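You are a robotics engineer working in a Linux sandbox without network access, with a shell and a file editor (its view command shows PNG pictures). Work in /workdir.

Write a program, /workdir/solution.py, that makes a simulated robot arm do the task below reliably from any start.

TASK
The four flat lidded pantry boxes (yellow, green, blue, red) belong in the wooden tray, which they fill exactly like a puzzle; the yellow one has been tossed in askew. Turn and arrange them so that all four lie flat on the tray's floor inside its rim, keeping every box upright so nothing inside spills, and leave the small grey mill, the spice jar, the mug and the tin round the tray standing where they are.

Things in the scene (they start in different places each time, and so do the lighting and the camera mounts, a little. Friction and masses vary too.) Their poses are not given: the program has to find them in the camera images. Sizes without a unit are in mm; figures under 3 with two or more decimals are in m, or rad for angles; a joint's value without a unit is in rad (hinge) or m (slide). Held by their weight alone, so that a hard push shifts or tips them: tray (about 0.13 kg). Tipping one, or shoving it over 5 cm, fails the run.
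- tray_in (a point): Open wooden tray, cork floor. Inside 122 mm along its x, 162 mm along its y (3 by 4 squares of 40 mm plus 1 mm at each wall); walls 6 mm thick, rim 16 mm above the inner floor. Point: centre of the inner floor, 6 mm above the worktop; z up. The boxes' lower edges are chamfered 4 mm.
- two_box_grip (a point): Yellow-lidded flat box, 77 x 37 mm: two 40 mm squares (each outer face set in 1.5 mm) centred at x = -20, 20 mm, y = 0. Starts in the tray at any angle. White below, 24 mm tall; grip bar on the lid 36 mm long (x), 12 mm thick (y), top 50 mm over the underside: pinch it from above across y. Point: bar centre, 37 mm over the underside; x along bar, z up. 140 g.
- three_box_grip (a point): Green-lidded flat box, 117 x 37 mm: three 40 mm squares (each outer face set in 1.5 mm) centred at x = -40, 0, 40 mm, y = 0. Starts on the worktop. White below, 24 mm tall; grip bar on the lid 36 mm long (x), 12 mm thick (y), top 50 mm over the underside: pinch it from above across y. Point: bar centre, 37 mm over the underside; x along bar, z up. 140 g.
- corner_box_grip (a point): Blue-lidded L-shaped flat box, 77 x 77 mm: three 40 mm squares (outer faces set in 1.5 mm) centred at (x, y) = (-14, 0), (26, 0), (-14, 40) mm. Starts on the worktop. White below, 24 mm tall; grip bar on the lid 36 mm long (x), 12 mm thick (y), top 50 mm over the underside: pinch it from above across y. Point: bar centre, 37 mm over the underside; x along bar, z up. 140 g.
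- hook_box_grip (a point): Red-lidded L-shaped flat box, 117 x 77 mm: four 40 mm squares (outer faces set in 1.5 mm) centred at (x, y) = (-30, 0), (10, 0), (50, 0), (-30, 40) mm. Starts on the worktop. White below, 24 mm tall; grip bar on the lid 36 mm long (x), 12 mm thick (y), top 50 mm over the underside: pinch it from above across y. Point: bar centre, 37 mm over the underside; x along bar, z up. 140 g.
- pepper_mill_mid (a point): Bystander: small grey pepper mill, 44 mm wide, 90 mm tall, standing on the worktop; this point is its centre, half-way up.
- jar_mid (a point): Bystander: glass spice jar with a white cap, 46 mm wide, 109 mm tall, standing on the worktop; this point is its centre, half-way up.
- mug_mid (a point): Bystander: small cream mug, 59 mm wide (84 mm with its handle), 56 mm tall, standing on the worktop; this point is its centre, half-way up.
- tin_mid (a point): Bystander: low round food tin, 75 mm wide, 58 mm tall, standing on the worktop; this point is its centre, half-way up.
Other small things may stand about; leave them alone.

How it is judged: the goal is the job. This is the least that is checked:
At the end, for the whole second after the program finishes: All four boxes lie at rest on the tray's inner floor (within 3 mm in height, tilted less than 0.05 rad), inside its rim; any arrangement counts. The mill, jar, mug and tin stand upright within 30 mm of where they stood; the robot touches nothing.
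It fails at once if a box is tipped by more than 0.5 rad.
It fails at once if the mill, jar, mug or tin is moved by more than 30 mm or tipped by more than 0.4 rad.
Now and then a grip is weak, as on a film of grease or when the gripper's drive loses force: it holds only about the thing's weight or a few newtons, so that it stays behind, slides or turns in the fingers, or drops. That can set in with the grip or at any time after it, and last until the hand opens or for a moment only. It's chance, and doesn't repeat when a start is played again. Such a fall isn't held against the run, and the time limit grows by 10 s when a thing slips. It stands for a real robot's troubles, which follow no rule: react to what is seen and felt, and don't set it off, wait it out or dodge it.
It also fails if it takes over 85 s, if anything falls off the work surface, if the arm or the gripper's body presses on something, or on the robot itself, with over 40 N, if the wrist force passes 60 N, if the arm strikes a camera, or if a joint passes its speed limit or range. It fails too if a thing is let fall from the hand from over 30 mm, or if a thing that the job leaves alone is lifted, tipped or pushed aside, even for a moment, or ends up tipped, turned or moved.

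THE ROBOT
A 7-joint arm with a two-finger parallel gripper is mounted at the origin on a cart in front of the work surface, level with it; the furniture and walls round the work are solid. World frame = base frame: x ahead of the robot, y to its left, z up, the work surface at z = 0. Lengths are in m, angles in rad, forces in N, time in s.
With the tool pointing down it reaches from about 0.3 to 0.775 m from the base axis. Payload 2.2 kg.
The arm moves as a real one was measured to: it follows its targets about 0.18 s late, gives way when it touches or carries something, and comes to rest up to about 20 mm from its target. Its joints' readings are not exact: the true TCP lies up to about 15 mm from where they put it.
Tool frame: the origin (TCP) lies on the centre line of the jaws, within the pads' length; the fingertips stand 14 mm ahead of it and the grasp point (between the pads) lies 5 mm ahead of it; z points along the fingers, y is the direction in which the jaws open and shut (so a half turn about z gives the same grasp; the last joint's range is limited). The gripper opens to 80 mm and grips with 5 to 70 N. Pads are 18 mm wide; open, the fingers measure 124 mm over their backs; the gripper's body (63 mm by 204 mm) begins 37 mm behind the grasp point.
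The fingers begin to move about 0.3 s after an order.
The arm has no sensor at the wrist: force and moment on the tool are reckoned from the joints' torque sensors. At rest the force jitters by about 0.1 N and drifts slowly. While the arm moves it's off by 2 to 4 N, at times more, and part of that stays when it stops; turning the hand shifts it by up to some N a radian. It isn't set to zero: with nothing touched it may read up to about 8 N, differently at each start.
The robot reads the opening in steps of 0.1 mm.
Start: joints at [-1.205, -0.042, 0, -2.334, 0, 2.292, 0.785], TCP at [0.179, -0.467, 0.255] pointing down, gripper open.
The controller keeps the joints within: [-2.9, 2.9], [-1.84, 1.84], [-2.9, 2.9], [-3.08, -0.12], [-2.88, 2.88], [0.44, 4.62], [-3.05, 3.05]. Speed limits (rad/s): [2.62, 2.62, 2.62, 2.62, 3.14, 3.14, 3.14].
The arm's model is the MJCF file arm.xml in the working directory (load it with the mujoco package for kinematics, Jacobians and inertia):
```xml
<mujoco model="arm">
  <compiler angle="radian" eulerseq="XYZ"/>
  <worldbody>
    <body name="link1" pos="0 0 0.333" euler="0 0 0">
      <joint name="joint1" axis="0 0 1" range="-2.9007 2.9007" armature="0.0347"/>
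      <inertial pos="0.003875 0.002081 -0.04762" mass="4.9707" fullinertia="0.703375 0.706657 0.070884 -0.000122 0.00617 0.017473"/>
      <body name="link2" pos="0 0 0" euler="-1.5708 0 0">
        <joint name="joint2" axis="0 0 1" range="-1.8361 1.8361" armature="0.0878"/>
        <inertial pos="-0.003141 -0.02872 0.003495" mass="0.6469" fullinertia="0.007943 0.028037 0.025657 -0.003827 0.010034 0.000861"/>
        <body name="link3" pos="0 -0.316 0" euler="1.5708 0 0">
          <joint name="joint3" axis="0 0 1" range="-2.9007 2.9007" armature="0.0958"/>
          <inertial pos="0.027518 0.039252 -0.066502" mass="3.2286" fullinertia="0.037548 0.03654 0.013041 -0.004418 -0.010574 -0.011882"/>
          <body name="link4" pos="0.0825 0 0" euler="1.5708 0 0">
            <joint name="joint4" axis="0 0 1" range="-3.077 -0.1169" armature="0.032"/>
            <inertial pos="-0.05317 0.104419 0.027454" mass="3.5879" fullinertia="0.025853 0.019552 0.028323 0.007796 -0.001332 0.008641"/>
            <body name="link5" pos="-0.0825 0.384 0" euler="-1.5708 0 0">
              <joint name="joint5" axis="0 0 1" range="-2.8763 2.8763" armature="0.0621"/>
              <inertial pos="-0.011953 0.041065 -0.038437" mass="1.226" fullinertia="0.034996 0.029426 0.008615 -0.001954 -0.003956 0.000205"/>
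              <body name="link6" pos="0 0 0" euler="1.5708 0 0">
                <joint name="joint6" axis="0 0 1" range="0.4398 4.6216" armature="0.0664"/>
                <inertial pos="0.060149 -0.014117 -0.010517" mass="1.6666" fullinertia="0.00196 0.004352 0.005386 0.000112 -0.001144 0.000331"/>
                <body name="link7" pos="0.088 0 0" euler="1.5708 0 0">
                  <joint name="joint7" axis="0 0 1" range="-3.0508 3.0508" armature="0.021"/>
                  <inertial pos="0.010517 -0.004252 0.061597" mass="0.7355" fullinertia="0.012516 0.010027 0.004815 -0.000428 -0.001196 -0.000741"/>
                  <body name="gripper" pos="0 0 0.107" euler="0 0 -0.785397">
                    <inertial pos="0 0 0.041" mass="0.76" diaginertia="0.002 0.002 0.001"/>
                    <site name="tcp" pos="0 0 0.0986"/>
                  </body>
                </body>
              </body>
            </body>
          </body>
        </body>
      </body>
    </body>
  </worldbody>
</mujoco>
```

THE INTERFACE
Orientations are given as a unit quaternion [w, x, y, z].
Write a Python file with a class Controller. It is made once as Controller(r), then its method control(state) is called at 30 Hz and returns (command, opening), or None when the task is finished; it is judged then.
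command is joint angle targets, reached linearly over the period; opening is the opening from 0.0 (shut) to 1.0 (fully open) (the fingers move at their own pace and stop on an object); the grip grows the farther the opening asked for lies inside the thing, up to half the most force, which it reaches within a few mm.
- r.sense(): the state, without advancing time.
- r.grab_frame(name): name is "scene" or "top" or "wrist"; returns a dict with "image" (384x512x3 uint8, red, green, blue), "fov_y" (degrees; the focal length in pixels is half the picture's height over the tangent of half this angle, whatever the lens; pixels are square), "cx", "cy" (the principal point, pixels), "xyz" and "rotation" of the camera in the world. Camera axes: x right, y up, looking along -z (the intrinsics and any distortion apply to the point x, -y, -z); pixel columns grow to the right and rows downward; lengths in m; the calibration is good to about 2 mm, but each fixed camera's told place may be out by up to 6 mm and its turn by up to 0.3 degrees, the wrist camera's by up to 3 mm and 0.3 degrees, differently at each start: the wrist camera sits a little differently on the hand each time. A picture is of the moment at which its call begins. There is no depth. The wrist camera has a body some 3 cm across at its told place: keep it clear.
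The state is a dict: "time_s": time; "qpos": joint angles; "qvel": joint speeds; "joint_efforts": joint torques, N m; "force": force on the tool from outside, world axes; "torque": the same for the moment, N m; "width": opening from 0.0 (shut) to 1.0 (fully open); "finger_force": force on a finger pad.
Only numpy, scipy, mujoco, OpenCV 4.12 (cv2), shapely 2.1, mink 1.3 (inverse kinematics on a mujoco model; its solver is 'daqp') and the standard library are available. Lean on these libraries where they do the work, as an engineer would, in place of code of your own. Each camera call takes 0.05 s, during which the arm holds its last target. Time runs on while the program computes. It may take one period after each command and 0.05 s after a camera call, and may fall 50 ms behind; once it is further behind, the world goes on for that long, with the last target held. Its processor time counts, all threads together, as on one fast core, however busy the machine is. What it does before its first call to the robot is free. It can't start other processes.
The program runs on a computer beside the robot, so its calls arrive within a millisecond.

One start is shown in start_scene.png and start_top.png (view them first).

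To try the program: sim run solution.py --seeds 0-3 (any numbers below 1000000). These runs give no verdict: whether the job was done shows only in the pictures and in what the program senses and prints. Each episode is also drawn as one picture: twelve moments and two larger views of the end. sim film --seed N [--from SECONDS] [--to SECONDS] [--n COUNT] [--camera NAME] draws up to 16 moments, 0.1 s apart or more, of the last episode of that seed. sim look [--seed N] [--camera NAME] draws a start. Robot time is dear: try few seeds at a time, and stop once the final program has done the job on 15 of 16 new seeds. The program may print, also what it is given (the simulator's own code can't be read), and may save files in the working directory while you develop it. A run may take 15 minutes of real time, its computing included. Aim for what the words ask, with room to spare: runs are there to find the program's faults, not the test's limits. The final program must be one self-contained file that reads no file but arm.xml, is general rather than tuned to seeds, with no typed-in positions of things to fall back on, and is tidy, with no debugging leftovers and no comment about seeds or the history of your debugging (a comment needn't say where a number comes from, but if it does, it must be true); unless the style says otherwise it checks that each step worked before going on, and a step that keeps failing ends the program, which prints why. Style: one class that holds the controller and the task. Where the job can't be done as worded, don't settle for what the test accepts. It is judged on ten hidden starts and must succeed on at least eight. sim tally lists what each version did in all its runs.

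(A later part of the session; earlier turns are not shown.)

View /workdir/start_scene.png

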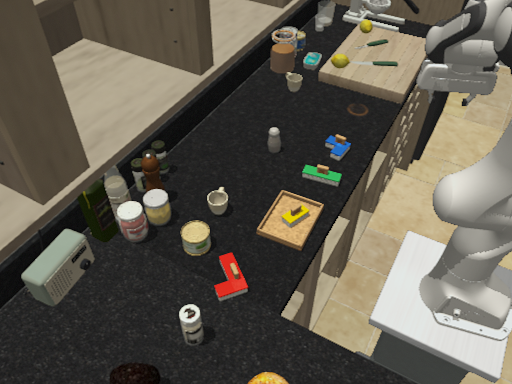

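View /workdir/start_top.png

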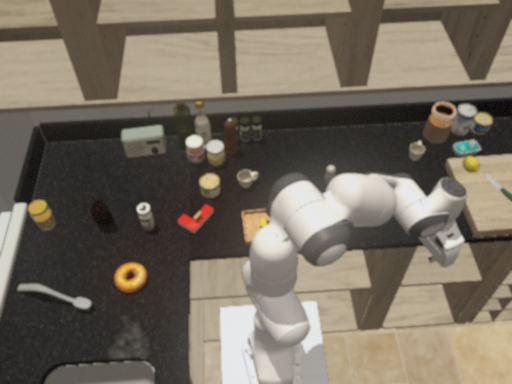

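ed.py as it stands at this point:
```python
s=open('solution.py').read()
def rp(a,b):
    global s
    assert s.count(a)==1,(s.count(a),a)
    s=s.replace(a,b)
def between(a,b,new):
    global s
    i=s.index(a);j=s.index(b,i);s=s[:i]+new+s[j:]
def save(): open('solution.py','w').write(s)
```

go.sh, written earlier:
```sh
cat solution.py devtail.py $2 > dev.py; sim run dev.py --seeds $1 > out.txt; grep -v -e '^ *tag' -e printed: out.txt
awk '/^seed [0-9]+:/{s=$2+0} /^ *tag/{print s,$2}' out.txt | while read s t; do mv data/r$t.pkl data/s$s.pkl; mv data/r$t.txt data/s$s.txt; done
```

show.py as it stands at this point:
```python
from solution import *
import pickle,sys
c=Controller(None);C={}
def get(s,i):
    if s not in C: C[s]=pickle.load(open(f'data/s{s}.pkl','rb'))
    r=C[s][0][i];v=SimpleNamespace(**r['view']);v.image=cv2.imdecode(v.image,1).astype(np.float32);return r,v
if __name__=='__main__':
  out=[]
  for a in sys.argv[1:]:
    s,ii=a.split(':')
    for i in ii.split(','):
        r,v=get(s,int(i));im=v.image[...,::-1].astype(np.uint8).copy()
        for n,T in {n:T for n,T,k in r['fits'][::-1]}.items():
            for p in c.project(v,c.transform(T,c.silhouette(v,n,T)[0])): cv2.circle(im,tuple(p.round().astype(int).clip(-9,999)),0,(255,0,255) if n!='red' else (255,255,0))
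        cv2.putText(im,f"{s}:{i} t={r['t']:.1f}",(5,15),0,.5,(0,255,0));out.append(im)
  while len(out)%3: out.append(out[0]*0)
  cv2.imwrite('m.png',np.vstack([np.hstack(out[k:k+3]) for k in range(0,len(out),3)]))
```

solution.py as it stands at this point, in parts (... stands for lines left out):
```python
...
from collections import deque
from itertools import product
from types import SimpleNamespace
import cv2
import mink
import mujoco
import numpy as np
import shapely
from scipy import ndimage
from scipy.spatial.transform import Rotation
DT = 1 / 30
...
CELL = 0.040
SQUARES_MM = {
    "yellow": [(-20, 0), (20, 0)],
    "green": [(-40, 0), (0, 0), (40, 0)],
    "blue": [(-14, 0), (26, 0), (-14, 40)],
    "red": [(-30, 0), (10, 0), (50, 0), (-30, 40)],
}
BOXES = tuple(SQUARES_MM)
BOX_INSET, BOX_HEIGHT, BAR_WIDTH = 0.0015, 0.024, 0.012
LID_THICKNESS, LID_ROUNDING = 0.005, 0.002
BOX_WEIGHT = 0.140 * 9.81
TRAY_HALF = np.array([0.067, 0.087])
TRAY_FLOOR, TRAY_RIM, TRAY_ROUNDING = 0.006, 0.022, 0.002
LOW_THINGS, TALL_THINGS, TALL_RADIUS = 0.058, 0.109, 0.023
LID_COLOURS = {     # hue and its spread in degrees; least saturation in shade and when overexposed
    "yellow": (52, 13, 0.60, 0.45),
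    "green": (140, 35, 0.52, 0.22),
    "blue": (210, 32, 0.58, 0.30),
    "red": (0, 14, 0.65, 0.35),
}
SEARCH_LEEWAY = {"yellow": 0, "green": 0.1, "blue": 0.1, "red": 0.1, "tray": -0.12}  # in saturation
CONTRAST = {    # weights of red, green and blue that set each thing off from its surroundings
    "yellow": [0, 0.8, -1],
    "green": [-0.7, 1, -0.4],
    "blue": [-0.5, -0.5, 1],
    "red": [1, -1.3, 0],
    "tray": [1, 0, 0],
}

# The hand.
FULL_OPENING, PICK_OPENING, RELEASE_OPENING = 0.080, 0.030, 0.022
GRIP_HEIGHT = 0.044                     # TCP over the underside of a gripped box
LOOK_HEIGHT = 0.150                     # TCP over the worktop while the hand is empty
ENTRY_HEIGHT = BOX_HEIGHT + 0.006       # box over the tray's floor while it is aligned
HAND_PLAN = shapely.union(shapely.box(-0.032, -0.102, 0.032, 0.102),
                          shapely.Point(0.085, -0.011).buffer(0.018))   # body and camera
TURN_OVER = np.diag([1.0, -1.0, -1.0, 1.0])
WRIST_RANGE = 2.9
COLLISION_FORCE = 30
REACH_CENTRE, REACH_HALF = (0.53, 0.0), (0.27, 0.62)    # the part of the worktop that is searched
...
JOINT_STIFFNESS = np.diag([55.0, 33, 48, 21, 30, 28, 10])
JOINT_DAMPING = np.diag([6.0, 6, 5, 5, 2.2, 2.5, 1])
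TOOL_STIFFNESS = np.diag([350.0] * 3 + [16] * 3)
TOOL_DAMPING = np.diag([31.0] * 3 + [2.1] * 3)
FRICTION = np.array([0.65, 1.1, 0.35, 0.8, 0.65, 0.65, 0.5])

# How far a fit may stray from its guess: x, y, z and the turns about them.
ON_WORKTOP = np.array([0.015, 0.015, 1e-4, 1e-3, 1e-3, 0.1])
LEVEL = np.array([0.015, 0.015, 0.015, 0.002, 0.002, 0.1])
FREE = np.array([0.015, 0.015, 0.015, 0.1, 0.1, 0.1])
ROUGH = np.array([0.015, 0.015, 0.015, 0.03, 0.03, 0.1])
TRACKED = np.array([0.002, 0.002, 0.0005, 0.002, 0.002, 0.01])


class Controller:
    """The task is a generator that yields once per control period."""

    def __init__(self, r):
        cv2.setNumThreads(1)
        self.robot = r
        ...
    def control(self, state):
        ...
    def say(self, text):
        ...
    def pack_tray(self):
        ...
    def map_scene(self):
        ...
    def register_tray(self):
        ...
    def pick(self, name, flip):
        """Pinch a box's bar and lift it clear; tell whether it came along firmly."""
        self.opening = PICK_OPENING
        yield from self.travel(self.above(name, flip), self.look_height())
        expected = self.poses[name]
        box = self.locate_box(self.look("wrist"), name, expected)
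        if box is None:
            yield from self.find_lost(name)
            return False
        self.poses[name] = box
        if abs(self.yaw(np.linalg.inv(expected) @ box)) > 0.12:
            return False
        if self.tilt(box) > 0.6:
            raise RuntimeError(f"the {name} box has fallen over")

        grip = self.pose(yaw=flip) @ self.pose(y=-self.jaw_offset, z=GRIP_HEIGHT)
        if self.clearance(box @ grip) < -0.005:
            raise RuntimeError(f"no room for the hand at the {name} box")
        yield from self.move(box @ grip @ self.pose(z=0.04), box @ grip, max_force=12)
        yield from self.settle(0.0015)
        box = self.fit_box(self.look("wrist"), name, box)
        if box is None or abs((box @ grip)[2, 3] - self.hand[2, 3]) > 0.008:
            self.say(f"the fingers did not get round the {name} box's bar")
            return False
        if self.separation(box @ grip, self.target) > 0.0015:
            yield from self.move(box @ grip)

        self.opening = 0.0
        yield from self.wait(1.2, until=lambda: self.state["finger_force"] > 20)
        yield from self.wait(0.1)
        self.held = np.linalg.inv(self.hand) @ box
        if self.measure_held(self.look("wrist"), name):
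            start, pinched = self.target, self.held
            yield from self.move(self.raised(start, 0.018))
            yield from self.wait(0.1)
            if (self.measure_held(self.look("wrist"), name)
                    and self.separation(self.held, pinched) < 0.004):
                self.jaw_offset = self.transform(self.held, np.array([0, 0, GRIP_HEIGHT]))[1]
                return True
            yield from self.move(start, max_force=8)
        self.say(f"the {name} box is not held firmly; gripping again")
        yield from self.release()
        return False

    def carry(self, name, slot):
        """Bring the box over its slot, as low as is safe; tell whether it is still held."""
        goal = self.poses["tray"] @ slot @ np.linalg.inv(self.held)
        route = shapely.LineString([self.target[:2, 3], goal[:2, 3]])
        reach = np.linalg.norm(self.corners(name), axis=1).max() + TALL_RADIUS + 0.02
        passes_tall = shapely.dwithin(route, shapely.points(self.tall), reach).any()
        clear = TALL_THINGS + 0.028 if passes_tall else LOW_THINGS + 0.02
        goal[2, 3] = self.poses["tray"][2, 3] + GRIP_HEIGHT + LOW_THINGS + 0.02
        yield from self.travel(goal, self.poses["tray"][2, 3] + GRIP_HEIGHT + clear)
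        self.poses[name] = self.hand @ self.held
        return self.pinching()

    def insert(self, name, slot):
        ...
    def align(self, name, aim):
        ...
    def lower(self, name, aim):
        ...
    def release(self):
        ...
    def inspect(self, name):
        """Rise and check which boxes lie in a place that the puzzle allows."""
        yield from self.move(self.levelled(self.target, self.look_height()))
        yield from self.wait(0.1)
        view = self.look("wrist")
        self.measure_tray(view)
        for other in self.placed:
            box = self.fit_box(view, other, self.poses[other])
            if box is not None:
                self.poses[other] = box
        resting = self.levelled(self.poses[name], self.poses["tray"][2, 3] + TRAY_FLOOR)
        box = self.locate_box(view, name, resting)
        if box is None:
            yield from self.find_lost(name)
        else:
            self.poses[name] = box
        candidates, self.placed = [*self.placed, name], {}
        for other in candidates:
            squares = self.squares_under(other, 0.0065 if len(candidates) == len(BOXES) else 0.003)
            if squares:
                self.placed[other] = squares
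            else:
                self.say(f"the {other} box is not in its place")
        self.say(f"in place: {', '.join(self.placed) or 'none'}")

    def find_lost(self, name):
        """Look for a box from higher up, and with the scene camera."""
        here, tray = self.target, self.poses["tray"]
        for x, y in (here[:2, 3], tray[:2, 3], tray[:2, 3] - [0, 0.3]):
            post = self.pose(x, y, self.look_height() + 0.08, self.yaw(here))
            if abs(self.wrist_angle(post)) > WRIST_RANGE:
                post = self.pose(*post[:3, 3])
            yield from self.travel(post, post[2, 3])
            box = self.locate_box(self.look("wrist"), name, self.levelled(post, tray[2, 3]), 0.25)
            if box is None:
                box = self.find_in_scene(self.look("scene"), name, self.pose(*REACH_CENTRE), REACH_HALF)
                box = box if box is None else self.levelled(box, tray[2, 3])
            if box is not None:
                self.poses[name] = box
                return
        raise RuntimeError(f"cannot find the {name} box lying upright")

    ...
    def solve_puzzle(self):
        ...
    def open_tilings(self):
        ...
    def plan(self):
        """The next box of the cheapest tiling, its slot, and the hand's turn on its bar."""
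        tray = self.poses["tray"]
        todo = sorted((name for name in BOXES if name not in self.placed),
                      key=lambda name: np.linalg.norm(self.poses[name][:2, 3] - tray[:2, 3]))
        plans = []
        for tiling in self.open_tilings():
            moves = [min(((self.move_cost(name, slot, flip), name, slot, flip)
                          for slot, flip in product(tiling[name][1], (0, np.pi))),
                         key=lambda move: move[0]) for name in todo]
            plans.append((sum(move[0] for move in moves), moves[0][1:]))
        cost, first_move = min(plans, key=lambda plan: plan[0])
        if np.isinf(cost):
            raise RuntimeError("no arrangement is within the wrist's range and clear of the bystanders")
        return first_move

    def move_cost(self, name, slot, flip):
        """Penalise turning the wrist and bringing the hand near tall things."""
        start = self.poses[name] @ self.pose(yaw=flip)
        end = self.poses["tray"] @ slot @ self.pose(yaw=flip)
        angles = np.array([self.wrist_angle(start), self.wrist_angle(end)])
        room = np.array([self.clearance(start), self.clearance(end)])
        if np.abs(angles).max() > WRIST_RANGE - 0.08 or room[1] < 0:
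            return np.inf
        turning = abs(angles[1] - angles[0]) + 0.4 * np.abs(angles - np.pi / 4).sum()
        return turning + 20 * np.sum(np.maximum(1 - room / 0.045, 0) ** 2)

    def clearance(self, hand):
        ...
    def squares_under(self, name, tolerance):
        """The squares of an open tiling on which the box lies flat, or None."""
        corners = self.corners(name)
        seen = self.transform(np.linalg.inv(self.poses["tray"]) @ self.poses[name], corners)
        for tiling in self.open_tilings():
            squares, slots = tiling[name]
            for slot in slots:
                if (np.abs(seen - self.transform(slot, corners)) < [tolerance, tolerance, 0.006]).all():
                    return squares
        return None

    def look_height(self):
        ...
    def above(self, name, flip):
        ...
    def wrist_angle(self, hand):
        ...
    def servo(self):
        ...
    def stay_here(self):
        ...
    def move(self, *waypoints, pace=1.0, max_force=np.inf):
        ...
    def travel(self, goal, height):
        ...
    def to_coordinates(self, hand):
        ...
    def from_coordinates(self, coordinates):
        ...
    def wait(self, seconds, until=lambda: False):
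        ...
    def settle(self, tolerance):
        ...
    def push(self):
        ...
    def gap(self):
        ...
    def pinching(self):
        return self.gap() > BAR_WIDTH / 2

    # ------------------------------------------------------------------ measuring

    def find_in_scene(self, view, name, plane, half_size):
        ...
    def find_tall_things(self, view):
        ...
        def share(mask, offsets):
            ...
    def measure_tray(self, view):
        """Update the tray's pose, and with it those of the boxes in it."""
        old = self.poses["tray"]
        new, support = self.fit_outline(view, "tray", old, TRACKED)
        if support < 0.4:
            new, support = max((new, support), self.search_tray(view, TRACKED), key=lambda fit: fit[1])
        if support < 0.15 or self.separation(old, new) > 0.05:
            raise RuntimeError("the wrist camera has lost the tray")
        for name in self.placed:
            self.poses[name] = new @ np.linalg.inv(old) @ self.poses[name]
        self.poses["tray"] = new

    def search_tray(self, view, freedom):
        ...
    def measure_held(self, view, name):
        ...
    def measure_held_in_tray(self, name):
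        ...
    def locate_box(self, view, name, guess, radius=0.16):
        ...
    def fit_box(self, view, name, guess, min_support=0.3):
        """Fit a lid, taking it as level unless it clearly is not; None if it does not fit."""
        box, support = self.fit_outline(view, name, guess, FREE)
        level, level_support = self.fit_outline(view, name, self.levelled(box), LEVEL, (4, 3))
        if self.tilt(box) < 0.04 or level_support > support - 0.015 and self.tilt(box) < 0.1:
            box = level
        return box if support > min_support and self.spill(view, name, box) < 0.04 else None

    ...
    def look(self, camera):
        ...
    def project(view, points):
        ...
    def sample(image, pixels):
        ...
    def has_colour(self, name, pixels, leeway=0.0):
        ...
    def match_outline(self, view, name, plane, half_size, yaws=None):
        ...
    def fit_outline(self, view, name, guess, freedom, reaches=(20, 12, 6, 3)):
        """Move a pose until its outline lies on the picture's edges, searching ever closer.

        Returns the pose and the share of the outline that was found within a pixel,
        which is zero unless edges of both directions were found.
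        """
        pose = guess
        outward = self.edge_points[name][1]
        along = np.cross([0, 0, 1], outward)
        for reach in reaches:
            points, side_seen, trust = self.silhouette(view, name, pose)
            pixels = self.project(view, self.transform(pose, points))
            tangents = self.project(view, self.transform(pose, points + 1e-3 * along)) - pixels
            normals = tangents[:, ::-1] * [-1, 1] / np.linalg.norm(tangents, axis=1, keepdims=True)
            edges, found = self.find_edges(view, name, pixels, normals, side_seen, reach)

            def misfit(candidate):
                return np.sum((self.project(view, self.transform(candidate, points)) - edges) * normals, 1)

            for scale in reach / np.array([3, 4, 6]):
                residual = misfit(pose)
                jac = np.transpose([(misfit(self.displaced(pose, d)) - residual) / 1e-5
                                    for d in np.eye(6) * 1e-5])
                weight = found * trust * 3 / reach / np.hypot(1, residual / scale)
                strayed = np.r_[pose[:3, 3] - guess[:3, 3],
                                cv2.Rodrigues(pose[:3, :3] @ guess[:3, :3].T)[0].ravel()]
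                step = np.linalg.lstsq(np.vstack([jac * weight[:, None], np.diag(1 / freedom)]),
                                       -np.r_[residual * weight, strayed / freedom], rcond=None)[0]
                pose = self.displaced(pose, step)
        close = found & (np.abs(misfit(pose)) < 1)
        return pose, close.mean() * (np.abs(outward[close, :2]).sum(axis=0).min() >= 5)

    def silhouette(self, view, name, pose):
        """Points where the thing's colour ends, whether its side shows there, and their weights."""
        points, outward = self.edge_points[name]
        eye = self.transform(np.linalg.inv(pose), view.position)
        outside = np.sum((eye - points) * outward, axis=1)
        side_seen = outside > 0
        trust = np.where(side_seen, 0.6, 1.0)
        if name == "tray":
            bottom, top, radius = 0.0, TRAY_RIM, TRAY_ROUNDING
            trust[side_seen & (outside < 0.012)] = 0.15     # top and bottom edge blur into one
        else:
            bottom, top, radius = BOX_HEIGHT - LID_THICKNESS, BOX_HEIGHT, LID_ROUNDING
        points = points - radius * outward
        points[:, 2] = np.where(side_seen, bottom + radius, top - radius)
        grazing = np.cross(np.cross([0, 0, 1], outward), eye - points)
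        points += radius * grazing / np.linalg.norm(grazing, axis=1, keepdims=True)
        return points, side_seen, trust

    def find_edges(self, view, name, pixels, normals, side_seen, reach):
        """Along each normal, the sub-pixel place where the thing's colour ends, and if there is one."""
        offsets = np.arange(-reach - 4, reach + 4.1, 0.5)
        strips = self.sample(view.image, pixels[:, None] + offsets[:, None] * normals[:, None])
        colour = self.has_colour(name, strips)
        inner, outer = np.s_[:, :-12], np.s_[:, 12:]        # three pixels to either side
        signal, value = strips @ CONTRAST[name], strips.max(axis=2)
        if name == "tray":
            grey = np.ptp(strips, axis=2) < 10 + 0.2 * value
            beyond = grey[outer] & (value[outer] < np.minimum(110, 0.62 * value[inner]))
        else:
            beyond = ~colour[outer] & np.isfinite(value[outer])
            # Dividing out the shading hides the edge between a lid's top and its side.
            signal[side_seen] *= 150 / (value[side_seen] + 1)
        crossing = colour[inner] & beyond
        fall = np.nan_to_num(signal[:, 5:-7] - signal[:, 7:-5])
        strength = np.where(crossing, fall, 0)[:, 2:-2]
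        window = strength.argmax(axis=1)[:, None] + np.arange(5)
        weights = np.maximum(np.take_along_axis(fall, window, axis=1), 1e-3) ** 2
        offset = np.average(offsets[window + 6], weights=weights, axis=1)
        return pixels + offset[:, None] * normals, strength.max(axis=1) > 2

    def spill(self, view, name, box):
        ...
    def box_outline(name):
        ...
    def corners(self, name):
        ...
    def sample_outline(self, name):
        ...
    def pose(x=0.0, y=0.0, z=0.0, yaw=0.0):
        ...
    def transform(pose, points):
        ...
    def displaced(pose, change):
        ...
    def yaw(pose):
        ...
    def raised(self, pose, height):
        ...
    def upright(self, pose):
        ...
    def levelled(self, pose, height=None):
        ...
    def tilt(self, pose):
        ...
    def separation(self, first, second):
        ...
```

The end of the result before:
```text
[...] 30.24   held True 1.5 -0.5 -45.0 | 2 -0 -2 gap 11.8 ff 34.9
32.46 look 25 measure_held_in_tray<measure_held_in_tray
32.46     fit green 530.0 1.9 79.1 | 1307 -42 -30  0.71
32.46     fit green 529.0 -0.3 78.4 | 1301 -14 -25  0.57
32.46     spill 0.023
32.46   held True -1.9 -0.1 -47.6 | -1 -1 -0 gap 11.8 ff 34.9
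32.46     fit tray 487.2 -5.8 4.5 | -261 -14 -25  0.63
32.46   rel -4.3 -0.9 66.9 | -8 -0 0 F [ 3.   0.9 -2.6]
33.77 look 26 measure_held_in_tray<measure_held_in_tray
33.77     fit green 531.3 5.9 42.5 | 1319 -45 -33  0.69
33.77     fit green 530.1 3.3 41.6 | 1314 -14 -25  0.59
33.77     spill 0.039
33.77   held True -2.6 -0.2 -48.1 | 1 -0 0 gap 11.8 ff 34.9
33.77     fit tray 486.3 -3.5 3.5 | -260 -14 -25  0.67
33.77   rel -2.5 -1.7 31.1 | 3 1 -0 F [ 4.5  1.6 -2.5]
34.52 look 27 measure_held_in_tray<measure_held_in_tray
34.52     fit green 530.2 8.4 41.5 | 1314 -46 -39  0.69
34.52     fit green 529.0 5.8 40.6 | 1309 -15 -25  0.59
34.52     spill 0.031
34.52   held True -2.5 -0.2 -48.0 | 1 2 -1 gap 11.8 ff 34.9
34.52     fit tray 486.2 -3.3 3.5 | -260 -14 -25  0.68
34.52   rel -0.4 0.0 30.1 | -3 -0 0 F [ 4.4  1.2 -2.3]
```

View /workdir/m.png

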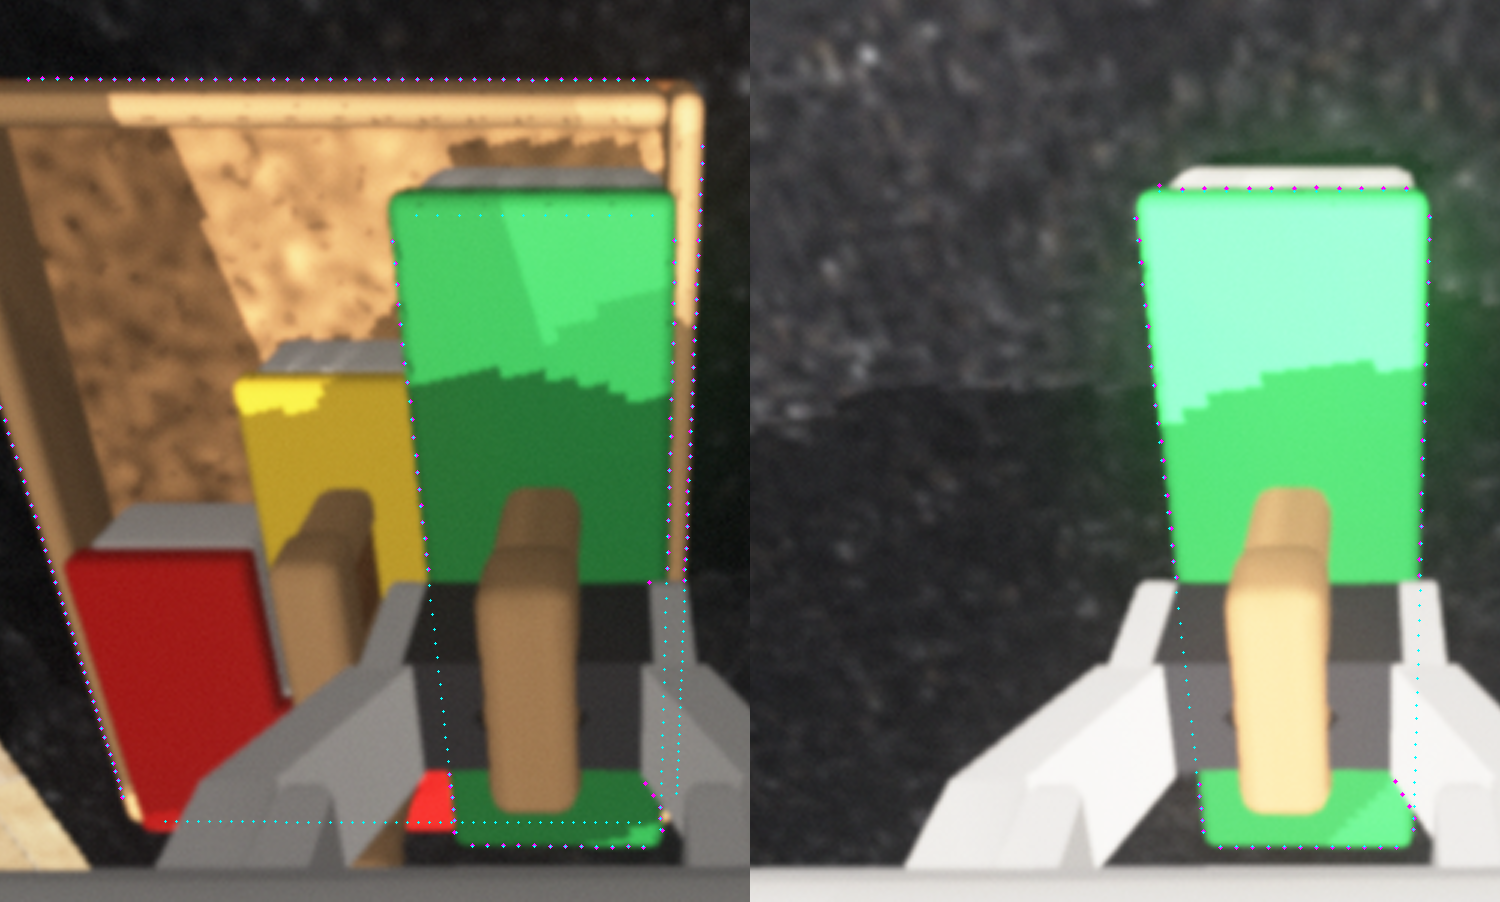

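```bash
cd /workdir; python - <<'E'
from ed import *
rp("self.levelled(box), LEVEL, (4, 3))","self.levelled(box), LEVEL)")
rp("< 0.0009 and","< 0.001 and")
save()
E
bash go.sh 4-7; for s in 4 5 6 7; do echo == $s; grep -e plan -e spill data/s$s.txt; grep final data/s$s.txt | tail -4; done
```

```text
seed 4: ran (48.59 s, 0.64 s of it while the program computed)
  peaks (forces smoothed over 0.04 s; joint_speed as a share of its limit): {'wrist_N': 6.03, 'joint_speed': 0.57}
     12.9 s  in place: yellow
     23.1 s  in place: yellow, red
     34.9 s  in place: yellow, red, green
     47.2 s  in place: yellow, red, green, blue
     47.2 s  all four boxes lie in the tray
seed 5: ran (34.15 s, 0.67 s of it while the program computed)
  peaks (forces smoothed over 0.04 s; joint_speed as a share of its limit): {'wrist_N': 3.72, 'joint_speed': 0.58}
     13.4 s  in place: yellow
     25.1 s  in place: yellow, red
     32.7 s  giving up: the wrist camera has lost the tray
seed 6: ran (50.9 s, 0.65 s of it while the program computed)
  peaks (forces smoothed over 0.04 s; joint_speed as a share of its limit): {'wrist_N': 6.83, 'joint_speed': 0.57}
     13.6 s  in place: yellow
     24.9 s  in place: yellow, green
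     36.2 s  in place: yellow, green, blue
     49.5 s  in place: yellow, green, blue, red
     49.5 s  all four boxes lie in the tray
seed 7: ran (50.88 s, 0.66 s of it while the program computed)
  peaks (forces smoothed over 0.04 s; joint_speed as a share of its limit): {'wrist_N': 7.01, 'joint_speed': 0.61}
     14.6 s  in place: yellow
     26.1 s  in place: yellow, green
     37.6 s  in place: yellow, green, red
     49.4 s  in place: yellow, green, red, blue
     49.4 s  all four boxes lie in the tray
seed 4 drawn, picture: /workdir/pics/film_14_4.png
seed 5 drawn, picture: /workdir/pics/film_14_5.png
seed 6 drawn, picture: /workdir/pics/film_14_6.png
seed 7 drawn, picture: /workdir/pics/film_14_7.png
4 run
== 4
0.00 plan yellow -0.0 0.0 6.0 | -1571 0 0 flip 3.1 room 110 109
3.08 plan yellow -0.0 0.0 6.0 | -1571 0 0 flip 3.1 room 110 108
12.90 plan red -10.0 -60.0 6.0 | 0 0 0 flip 0.0 room 53 130
23.10 plan green 40.0 20.0 6.0 | 1571 0 0 flip 0.0 room 111 114
30.05     spill 0.015
31.37     spill 0.023
32.25     spill 0.023
34.92 plan blue -40.0 46.0 6.0 | -1571 0 0 flip 3.1 room 87 52
47.17   final yellow -2.0 -1.3 3.3 | 12 -0 -0
47.17   final red -1.0 -1.3 -0.2 | 1 -0 0
47.17   final green 1.8 -0.1 -0.9 | -5 0 0
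47.17   final blue -0.5 0.9 -0.5 | 8 0 0
== 5
0.00 plan yellow 20.0 -60.0 6.0 | 0 0 0 flip 0.0 room 156 185
3.14 plan yellow 20.0 -60.0 6.0 | 0 0 0 flip 0.0 room 156 185
13.36 plan red 10.0 20.0 6.0 | 3142 0 0 flip 3.1 room 50 170
25.14 plan blue -40.0 -34.0 6.0 | -1571 0 0 flip 3.1 room 116 190
13.36   final yellow -1.1 0.1 -1.4 | 1 -0 0
25.14   final yellow 0.6 0.6 1.3 | -1 -0 -0
25.14   final red -0.6 -0.0 -1.4 | 7 -0 -0
== 6
0.00 plan yellow -40.0 -40.0 6.0 | -1571 0 0 flip 0.0 room 70 93
3.09 plan yellow -40.0 -40.0 6.0 | -1571 0 0 flip 0.0 room 70 93
13.57 plan green 0.0 60.0 6.0 | 0 0 0 flip 0.0 room 185 49
24.93 plan blue 14.0 -60.0 6.0 | 0 0 0 flip 0.0 room 37 83
36.19 plan red 10.0 20.0 6.0 | 3142 0 0 flip 0.0 room 181 107
49.48   final yellow -0.5 0.6 -0.6 | -12 0 -0
49.48   final green 0.7 0.5 -2.0 | -2 0 -0
49.48   final blue 0.4 -1.0 -1.5 | -13 0 0
49.48   final red 0.1 0.1 -1.5 | 3 0 0
== 7
0.00 plan yellow 20.0 -60.0 6.0 | 0 0 0 flip 0.0 room 97 54
3.11 plan yellow 20.0 -60.0 6.0 | 0 0 0 flip 0.0 room 97 54
14.61 plan green -40.0 -20.0 6.0 | -1571 0 0 flip 3.1 room 40 109
26.12 plan red 10.0 60.0 6.0 | 3142 0 0 flip 3.1 room 33 90
37.64 plan blue 14.0 -20.0 6.0 | 0 0 0 flip 0.0 room 137 55
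49.42   final yellow 0.8 0.3 0.0 | -3 -0 0
49.42   final green -0.2 1.4 -0.9 | -1 0 0
49.42   final red -0.6 -1.1 -1.3 | 3 0 0
49.42   final blue 0.2 1.1 -0.9 | -9 -0 0
```

```bash
cd /workdir; tail -22 data/s5.txt; sed -n '/^30.05 look/,/^32.25   rel/p' data/s4.txt; tail -16 data/s4.txt; L(){ grep look data/s$1.txt | tail -$2 | awk '{print $3}' | paste -sd,; }; python show.py 5:$(L 5 1) 4:$(L 4 2) 6:$(L 6 1) 7:$(L 7 2); grep -h 'fit tray' data/s[4-7].txt | awk '{print $NF}' | sort -n | head -20 | paste -s
```

View /workdir/m.png

View /workdir/pics/film_14_4.png

```text
25.14 plan blue -40.0 -34.0 6.0 | -1571 0 0 flip 3.1 room 116 190
26.86 look 20 pick<pack_tray
26.86     fit blue 459.6 -237.8 6.7 | 2148 -30 -18  0.99
26.86     fit blue 459.7 -237.6 6.6 | 2145 -17 -22  0.99
28.27 look 21 pick<pack_tray
28.27     fit blue 458.7 -234.5 5.1 | 2152 -18 -6  0.72
28.27     fit blue 459.0 -234.6 5.4 | 2148 -17 -22  0.71
29.26 look 22 pick<pack_tray
29.26     fit blue 457.5 -236.5 5.3 | 2143 -17 -10  0.66
29.26     fit blue 457.8 -236.6 5.7 | 2137 -17 -22  0.65
29.26   held True 1.8 -1.1 -44.8 | 3131 1 -2 gap 11.8 ff 35.0
29.84 look 23 pick<pack_tray
29.84     fit blue 461.5 -236.9 20.1 | 2142 -14 -20  0.66
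29.84     fit blue 461.6 -237.0 20.1 | 2143 -16 -22  0.66
29.84   held True 1.5 -1.1 -45.3 | 3137 -2 -0 gap 11.8 ff 35.0
32.73 look 24 measure_held_in_tray<measure_held_in_tray
32.73     fit blue 438.4 -16.1 80.5 | -1711 -30 -27  0.67
32.73     fit blue 438.4 -15.7 80.8 | -1713 -18 -22  0.67
32.73   held True 1.2 -0.9 -45.7 | 3140 -3 1 gap 11.8 ff 35.0
32.73     fit tray 482.4 13.0 5.2 | -142 -16 -23  0.00
32.73     fit tray 483.8 23.4 5.1 | -143 -16 -23  0.00
32.73 ## giving up: the wrist camera has lost the tray
30.05 look 23 measure_held_in_tray<measure_held_in_tray
30.05     fit green 530.0 1.7 79.3 | 1311 -39 -30  0.71
30.05     fit green 529.3 0.3 79.1 | 1306 -13 -25  0.58
30.05     spill 0.015
30.05   held True 0.0 -0.3 -46.8 | -2 -2 1 gap 11.8 ff 34.8
30.05     fit tray 486.9 -5.7 4.1 | -262 -12 -25  0.52
30.05   rel -3.6 -1.4 67.9 | -3 0 0 F [ 4.   0.8 -3.4]
31.37 look 24 measure_held_in_tray<measure_held_in_tray
31.37     fit green 531.4 5.2 42.5 | 1317 -41 -37  0.70
31.37     fit green 530.4 3.1 41.8 | 1312 -13 -25  0.58
31.37     spill 0.023
31.37   held True -0.7 -0.3 -47.3 | 0 0 2 gap 11.8 ff 34.8
31.37     fit tray 486.1 -3.6 3.6 | -263 -14 -25  0.67
31.37   rel -2.3 -2.1 31.2 | 4 0 -1 F [ 4.1  2.8 -2.9]
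32.25 look 25 measure_held_in_tray<measure_held_in_tray
32.25     fit green 530.0 7.4 41.1 | 1312 -42 -33  0.70
32.25     fit green 529.1 5.5 40.6 | 1307 -14 -25  0.58
32.25     spill 0.023
32.25   held True -0.5 -0.3 -47.1 | 0 -0 1 gap 11.8 ff 34.8
32.25     fit tray 486.1 -3.4 3.5 | -262 -15 -25  0.68
32.25   rel -0.6 -0.2 30.1 | -1 -0 -0 F [ 3.5  1.7 -3.3]
47.17 look 36 inspect<pack_tray
47.17     fit tray 487.5 -3.1 5.3 | -258 -13 -26  0.64
47.17     fit yellow 488.4 0.7 13.7 | -1808 27 -105  0.88
47.17     fit yellow 486.5 -0.7 14.6 | -1817 -13 -26  0.86
47.17     fit red 460.8 -60.0 11.3 | -255 -37 -8  0.77
47.17     fit red 461.1 -59.4 11.2 | -257 -13 -26  0.67
47.17     fit green 532.0 6.6 9.7 | 1298 -34 -12  0.92
47.17     fit green 531.7 7.8 11.5 | 1308 -13 -26  0.93
47.17     fit blue 461.5 52.0 9.6 | -1821 -8 -25  1.00
47.17     fit blue 461.5 51.9 9.5 | -1821 -13 -26  1.00
47.17   final yellow -2.0 -1.3 3.3 | 12 -0 -0
47.17   final red -1.0 -1.3 -0.2 | 1 -0 0
47.17   final green 1.8 -0.1 -0.9 | -5 0 0
47.17   final blue -0.5 0.9 -0.5 | 8 0 0
47.17 ## in place: yellow, red, green, blue
47.17 ## all four boxes lie in the tray
0.00	0.00	0.00	0.00	0.00	0.30	0.35	0.35	0.36	0.36	0.37	0.40	0.42	0.42	0.45	0.45	0.45	0.49	0.49	0.50
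```

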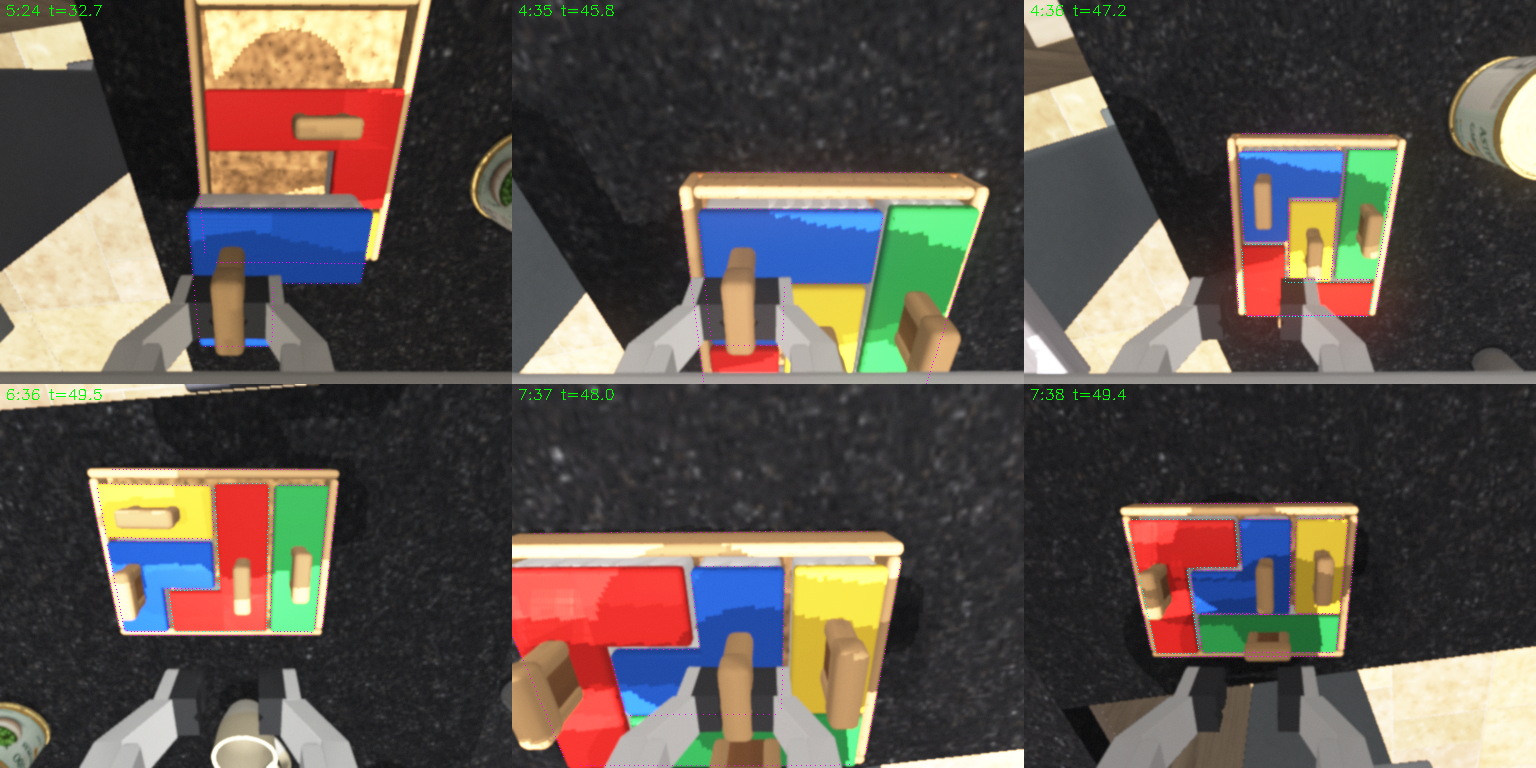

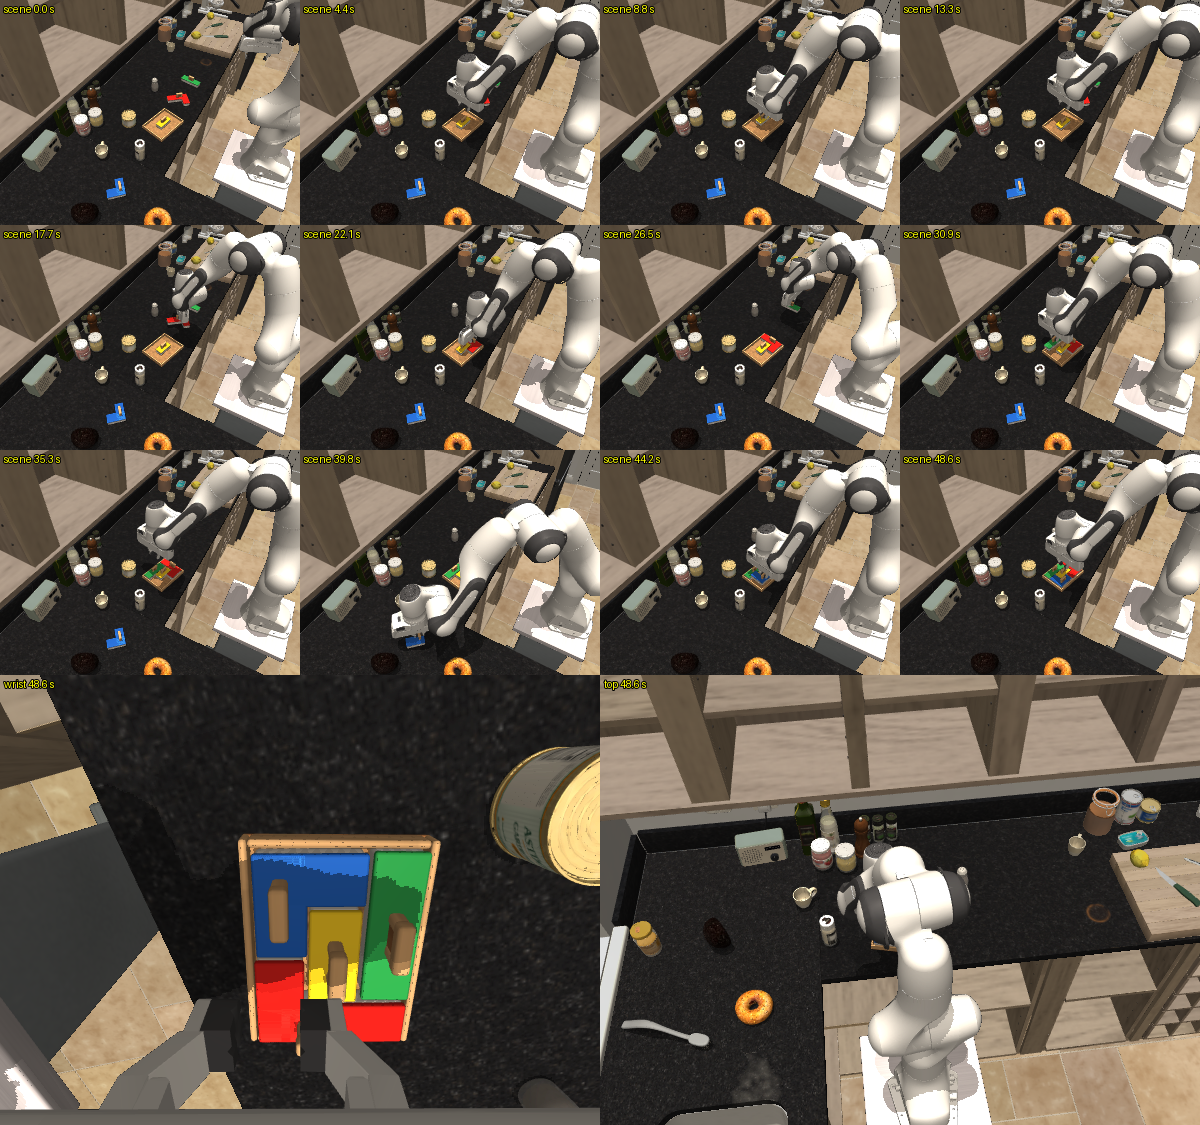

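```bash
cd /workdir; cat > ev.py <<'E'
from show import *
np.set_printoptions(precision=1,suppress=True,linewidth=200)
H=[];Z=[];TL=[];S=[]
for s in sys.argv[1:]:
    get(s,0);h={}
    for i in range(2,len(C[s][0])):
        r,v=get(s,i);c.poses=dict(r['poses']);F={n:T for n,T,k in r['fits']}
        if 'tray' in F:
            try: c.measure_tray(v)
            except RuntimeError: print('lost',s,i)
        for n,T in F.items():
            if n=='tray':continue
            b=c.fit_box(v,n,T)
            if b is None: print('none',s,i,n);continue
            TL.append(c.tilt(c.fit_outline(v,n,T,FREE)[0]));S.append(c.spill(v,n,b))
            if r['held'] is not None: h.setdefault(n,[]).append((np.linalg.inv(r['hand'])@b)[:3,3])
            elif 'tray' in F: Z.append((np.linalg.inv(c.poses['tray'])@b)[2,3]-.006)
    H+=[np.ptp(x,axis=0) for x in h.values()]
print('held ptp mean/max',np.mean(H,0)*1e3,np.max(H,0)*1e3,'rest z',np.percentile(Z,[0,10,50,90,100])*1e3,'tilt',np.percentile(TL,[50,90,100])*1e3,'spill',max(S))
E
python ev.py 4 5 6 7
python - <<'E'
from ed import *
between("            edges, found = self.find_edges","    def silhouette",'''            edges, found, glaring = self.find_edges(view, name, pixels, normals, side_seen, reach)
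            swelling = np.c_[np.ones(len(edges)), glaring]

            def misfit(candidate):
                offsets = self.project(view, self.transform(candidate, points)) - edges
                return np.sum(offsets * normals, axis=1) + swelling @ swell

            for scale in reach / np.array([3, 4, 6]):
                residual = misfit(pose)
                jac = np.c_[np.transpose([(misfit(self.displaced(pose, d)) - residual) / 1e-5
                                          for d in np.eye(6) * 1e-5]), swelling]
                weight = found * trust * 3 / reach / np.hypot(1, residual / scale)
                strayed = np.r_[pose[:3, 3] - guess[:3, 3],
                                cv2.Rodrigues(pose[:3, :3] @ guess[:3, :3].T)[0].ravel(), swell]
                step = np.linalg.lstsq(np.vstack([jac * weight[:, None], np.diag(1 / freedom)]),
                                       -np.r_[residual * weight, strayed / freedom], rcond=None)[0]
                pose, swell = self.displaced(pose, step[:6]), swell + step[6:]
        close = found & (np.abs(misfit(pose)) < 1)
        both_directions = np.abs(outward[close, :2]).sum(axis=0).min() >= 5
        return pose, close.mean() * (1 if both_directions else 0.35)

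''')
rp('''        which is zero unless edges of both directions were found.
        """
        pose = guess
''','''        marked down if all of it runs in one direction.
        """
        # Blur swells an outline, most of all where it is overexposed; both amounts are fitted too.
        pose, swell, freedom = guess, np.zeros(2), np.r_[freedom, SWELL_PIXELS]
''')
rp("TRACKED = np.array([0.002, 0.002, 0.0005, 0.002, 0.002, 0.01])\n","TRACKED = np.array([0.002, 0.002, 0.0005, 0.002, 0.002, 0.01])\nSWELL_PIXELS = (0.25, 0.5)\n")
rp('''        return pixels + offset[:, None] * normals, strength.max(axis=1) > 2
''','''        glaring = np.take_along_axis(value, window, axis=1)[:, 2] > 251
        return pixels + offset[:, None] * normals, strength.max(axis=1) > 2, glaring & ~side_seen
''')
rp('''"""Along each normal, the sub-pixel place where the thing's colour ends, and if there is one."""''','''"""For each normal: where the thing's colour ends, whether it does, whether in glare."""''')
rp('''            new, support = max((new, support), self.search_tray(view, TRACKED), key=lambda fit: fit[1])
        if support < 0.15 or''','''            moved, moved_support = self.search_tray(view, TRACKED)
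            if moved_support > support + 0.12:
                new, support = moved, moved_support
        if support < 0.05 or''')
rp('''        return turning + 20 * np.sum(np.maximum(1 - room / 0.045, 0) ** 2)
''','''        ahead = (slot @ self.pose(yaw=flip))[:2, 0]
        wall_out_of_view = np.abs(ahead) @ TRAY_HALF - ahead @ slot[:2, 3] > VIEW_AHEAD
        return turning + 10 * wall_out_of_view + 30 * np.sum(np.maximum(1 - room / 0.045, 0) ** 2)
''')
rp("Penalise turning the wrist and bringing the hand near tall things.","Penalise turning the wrist, losing sight of the tray's wall, and nearing tall things.")
rp("ENTRY_HEIGHT = BOX","VIEW_AHEAD = 0.100                      # how far along its x the lowered hand's camera sees\nENTRY_HEIGHT = BOX")
save()
E
python ev.py 4 5 6 7
```

```text
lost 5 24
held ptp mean/max [0.8 0.3 1.3] [3.1 0.4 4.4] rest z [-2.6 -2.2 -0.8  0.   3.3] tilt [13.2 30.2 86.9] spill 0.023036382182931026
held ptp mean/max [0.6 0.2 1. ] [2.2 0.4 4.3] rest z [-1.6 -1.5 -0.6  0.4  2.2] tilt [12.7 28.8 83.3] spill 0.00961012103886627
```

```bash
cd /workdir; python - <<'E'
from ed import *
rp('''        yield from self.travel(goal, self.poses["tray"][2, 3] + GRIP_HEIGHT + clear)
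        self.poses[name] = self.hand @ self.held
''','''        for _ in self.travel(goal, self.poses["tray"][2, 3] + GRIP_HEIGHT + clear):
            if self.pinching():
                self.poses[name] = self.hand @ self.held
            yield
''')
rp("for x, y in (here[:2, 3], tray","for x, y in (self.poses[name][:2, 3], tray")
rp('''        todo = sorted((name for name in BOXES if name not in self.placed),
                      key=lambda name: np.linalg.norm(self.poses[name][:2, 3] - tray[:2, 3]))
''','''
        def turn_in_line(name):
            """Boxes in the tray go first, and of those the uppermost."""
            x, y, z = self.transform(np.linalg.inv(tray), self.poses[name][:3, 3])
            return max(np.hypot(x, y), np.hypot(*TRAY_HALF)), -z

        todo = sorted((name for name in BOXES if name not in self.placed), key=turn_in_line)
''')
rp("else 0.003)","else 0.0045)")
rp("tolerance, tolerance, 0.006]","tolerance, tolerance, 0.005]")
rp("level_support > support - 0.015 and self.tilt(box) < 0.1:","(self.tilt(box) < 0.12 and level_support > 0.9 * support):")
rp('''until=lambda: self.state["finger_force"] > 20)''','''until=self.squeezing)''')
rp('''            if (self.measure_held(self.look("wrist"), name)
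''','''            if (self.measure_held(self.look("wrist"), name) and self.squeezing()
''')
rp('''BAR_WIDTH / 2
''','''BAR_WIDTH / 2

    def squeezing(self):
        return self.state["finger_force"] > 20
''')
save()
E
cat > summ.py <<'E'
import sys,re,pickle,numpy as np
np.set_printoptions(precision=1,suppress=True)
for s in sys.argv[1:]:
    L=open(f'data/s{s}.txt').read().splitlines();rec,log,tall=pickle.load(open(f'data/s{s}.pkl','rb'))
    room=min([int(x) for l in L if ' plan ' in l for x in l.split()[-2:]] or [0])
    fin=np.array([[float(x) for x in l.split()[3:] if x!='|'] for l in L if 'final' in l][-4:] or [[0]*6])
    sup=min([float(l.split()[-1]) for l in L[2:] if 'fit tray' in l] or [0])
    ff=[round(x[0]['time_s'],1) for x in log if x[4] and x[0]['finger_force']<25]
    H=[(r['t'],r['held']) for r in rec];mv=[(round(a[0],1),round(1e3*np.abs((a[1]-b[1])[:3]*[.05,.05,.05,1]).max())) for a,b in zip(H,H[1:]) if a[1] is not None and b[1] is not None and np.abs((a[1]-b[1])[:3]*[.05,.05,.05,1]).max()>.003]
    print(s,'room',room,'final max',np.abs(fin).max(0),'tray sup',sup,'weak',ff[:1]+ff[-1:],'in-hand moves',mv)
E
bash go.sh 8-15 | grep -v -e 'in place: ' -e drawn; python summ.py $(seq 4 15)
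```

```text
seed 8: ran (75.01 s, 0.66 s of it while the program computed)
  peaks (forces smoothed over 0.04 s; joint_speed as a share of its limit): {'wrist_N': 18.95, 'joint_speed': 0.6}
      7.3 s  the yellow box is not held firmly; gripping again
      7.3 s  the box has slipped out of the fingers
     40.2 s  the yellow box is not in its place
     50.2 s  the yellow box is not in its place
     73.5 s  all four boxes lie in the tray
seed 9: ran (4.38 s, 0.51 s of it while the program computed)
  peaks (forces smoothed over 0.04 s; joint_speed as a share of its limit): {'wrist_N': 1.91, 'joint_speed': 0.58}
      3.0 s  giving up: the wrist camera does not confirm the tray's place
seed 10: ran (1.45 s, 0.1 s of it while the program computed)
  peaks (forces smoothed over 0.04 s; joint_speed as a share of its limit): {'wrist_N': 0.04, 'joint_speed': 0.0}
      0.0 s  giving up: cannot find the yellow outline in the scene
seed 11: ran (55.63 s, 0.67 s of it while the program computed)
  peaks (forces smoothed over 0.04 s; joint_speed as a share of its limit): {'wrist_N': 7.93, 'joint_speed': 0.59}
      7.3 s  the yellow box is not held firmly; gripping again
     54.1 s  all four boxes lie in the tray
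seed 12: ran (52.79 s, 0.69 s of it while the program computed)
  peaks (forces smoothed over 0.04 s; joint_speed as a share of its limit): {'wrist_N': 16.29, 'joint_speed': 0.59}
     39.8 s  the red box is not held firmly; gripping again
     39.8 s  the box has slipped out of the fingers
     51.3 s  all four boxes lie in the tray
seed 13: ran (76.88 s, 0.76 s of it while the program computed)
  peaks (forces smoothed over 0.04 s; joint_speed as a share of its limit): {'wrist_N': 11.68, 'joint_speed': 0.6}
     50.3 s  the red box did not reach the floor; aligning again
     57.0 s  the red box did not reach the floor; aligning again
     59.1 s  the red box did not reach the floor; aligning again
     66.3 s  the red box did not reach the floor; aligning again
     75.4 s  all four boxes lie in the tray
seed 14: ran (4.42 s, 0.55 s of it while the program computed)
  peaks (forces smoothed over 0.04 s; joint_speed as a share of its limit): {'wrist_N': 1.96, 'joint_speed': 0.57}
      3.1 s  giving up: the wrist camera does not confirm the tray's place
seed 15: ran (53.53 s, 2.96 s of it while the program computed)
  peaks (forces smoothed over 0.04 s; joint_speed as a share of its limit): {'wrist_N': 9.19, 'joint_speed': 0.58}
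     51.8 s  the blue box is not held firmly; gripping again
     52.2 s  giving up: the blue box is not in place after five attempts
8 run
4 room 52 final max [ 2.   1.3  3.3 12.   0.   0. ] tray sup 0.0 weak [] in-hand moves []
5 room 50 final max [1.1 0.6 1.4 7.  0.  0. ] tray sup 0.0 weak [6.4, 11.9] in-hand moves []
6 room 37 final max [ 0.7  1.   2.  13.   0.   0. ] tray sup 0.0 weak [] in-hand moves []
7 room 33 final max [0.8 1.4 1.3 9.  0.  0. ] tray sup 0.36 weak [32.5, 32.5] in-hand moves [(32.8, 4)]
8 room 43 final max [ 2.4  2.4  3.  12.   0.   0. ] tray sup 0.01 weak [6.5, 35.1] in-hand moves [(36.8, 5)]
9 room 37 final max [0 0 0 0 0 0] tray sup 0.07 weak [] in-hand moves []
10 room 0 final max [0 0 0 0 0 0] tray sup 0 weak [] in-hand moves []
11 room 34 final max [1.4 2.3 1.9 4.  0.  0. ] tray sup 0.0 weak [6.3, 7.3] in-hand moves []
12 room 8 final max [2.3 1.5 2.5 7.  0.  1. ] tray sup 0.42 weak [39.0, 39.8] in-hand moves []
13 room 39 final max [ 3.5  4.3  2.  13.  41.  14. ] tray sup 0.01 weak [] in-hand moves []
14 room 65 final max [0 0 0 0 0 0] tray sup 0.35 weak [] in-hand moves []
15 room 44 final max [1.8 1.  0.9 8.  0.  0. ] tray sup 0.0 weak [] in-hand moves [(50.7, 12)]
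```

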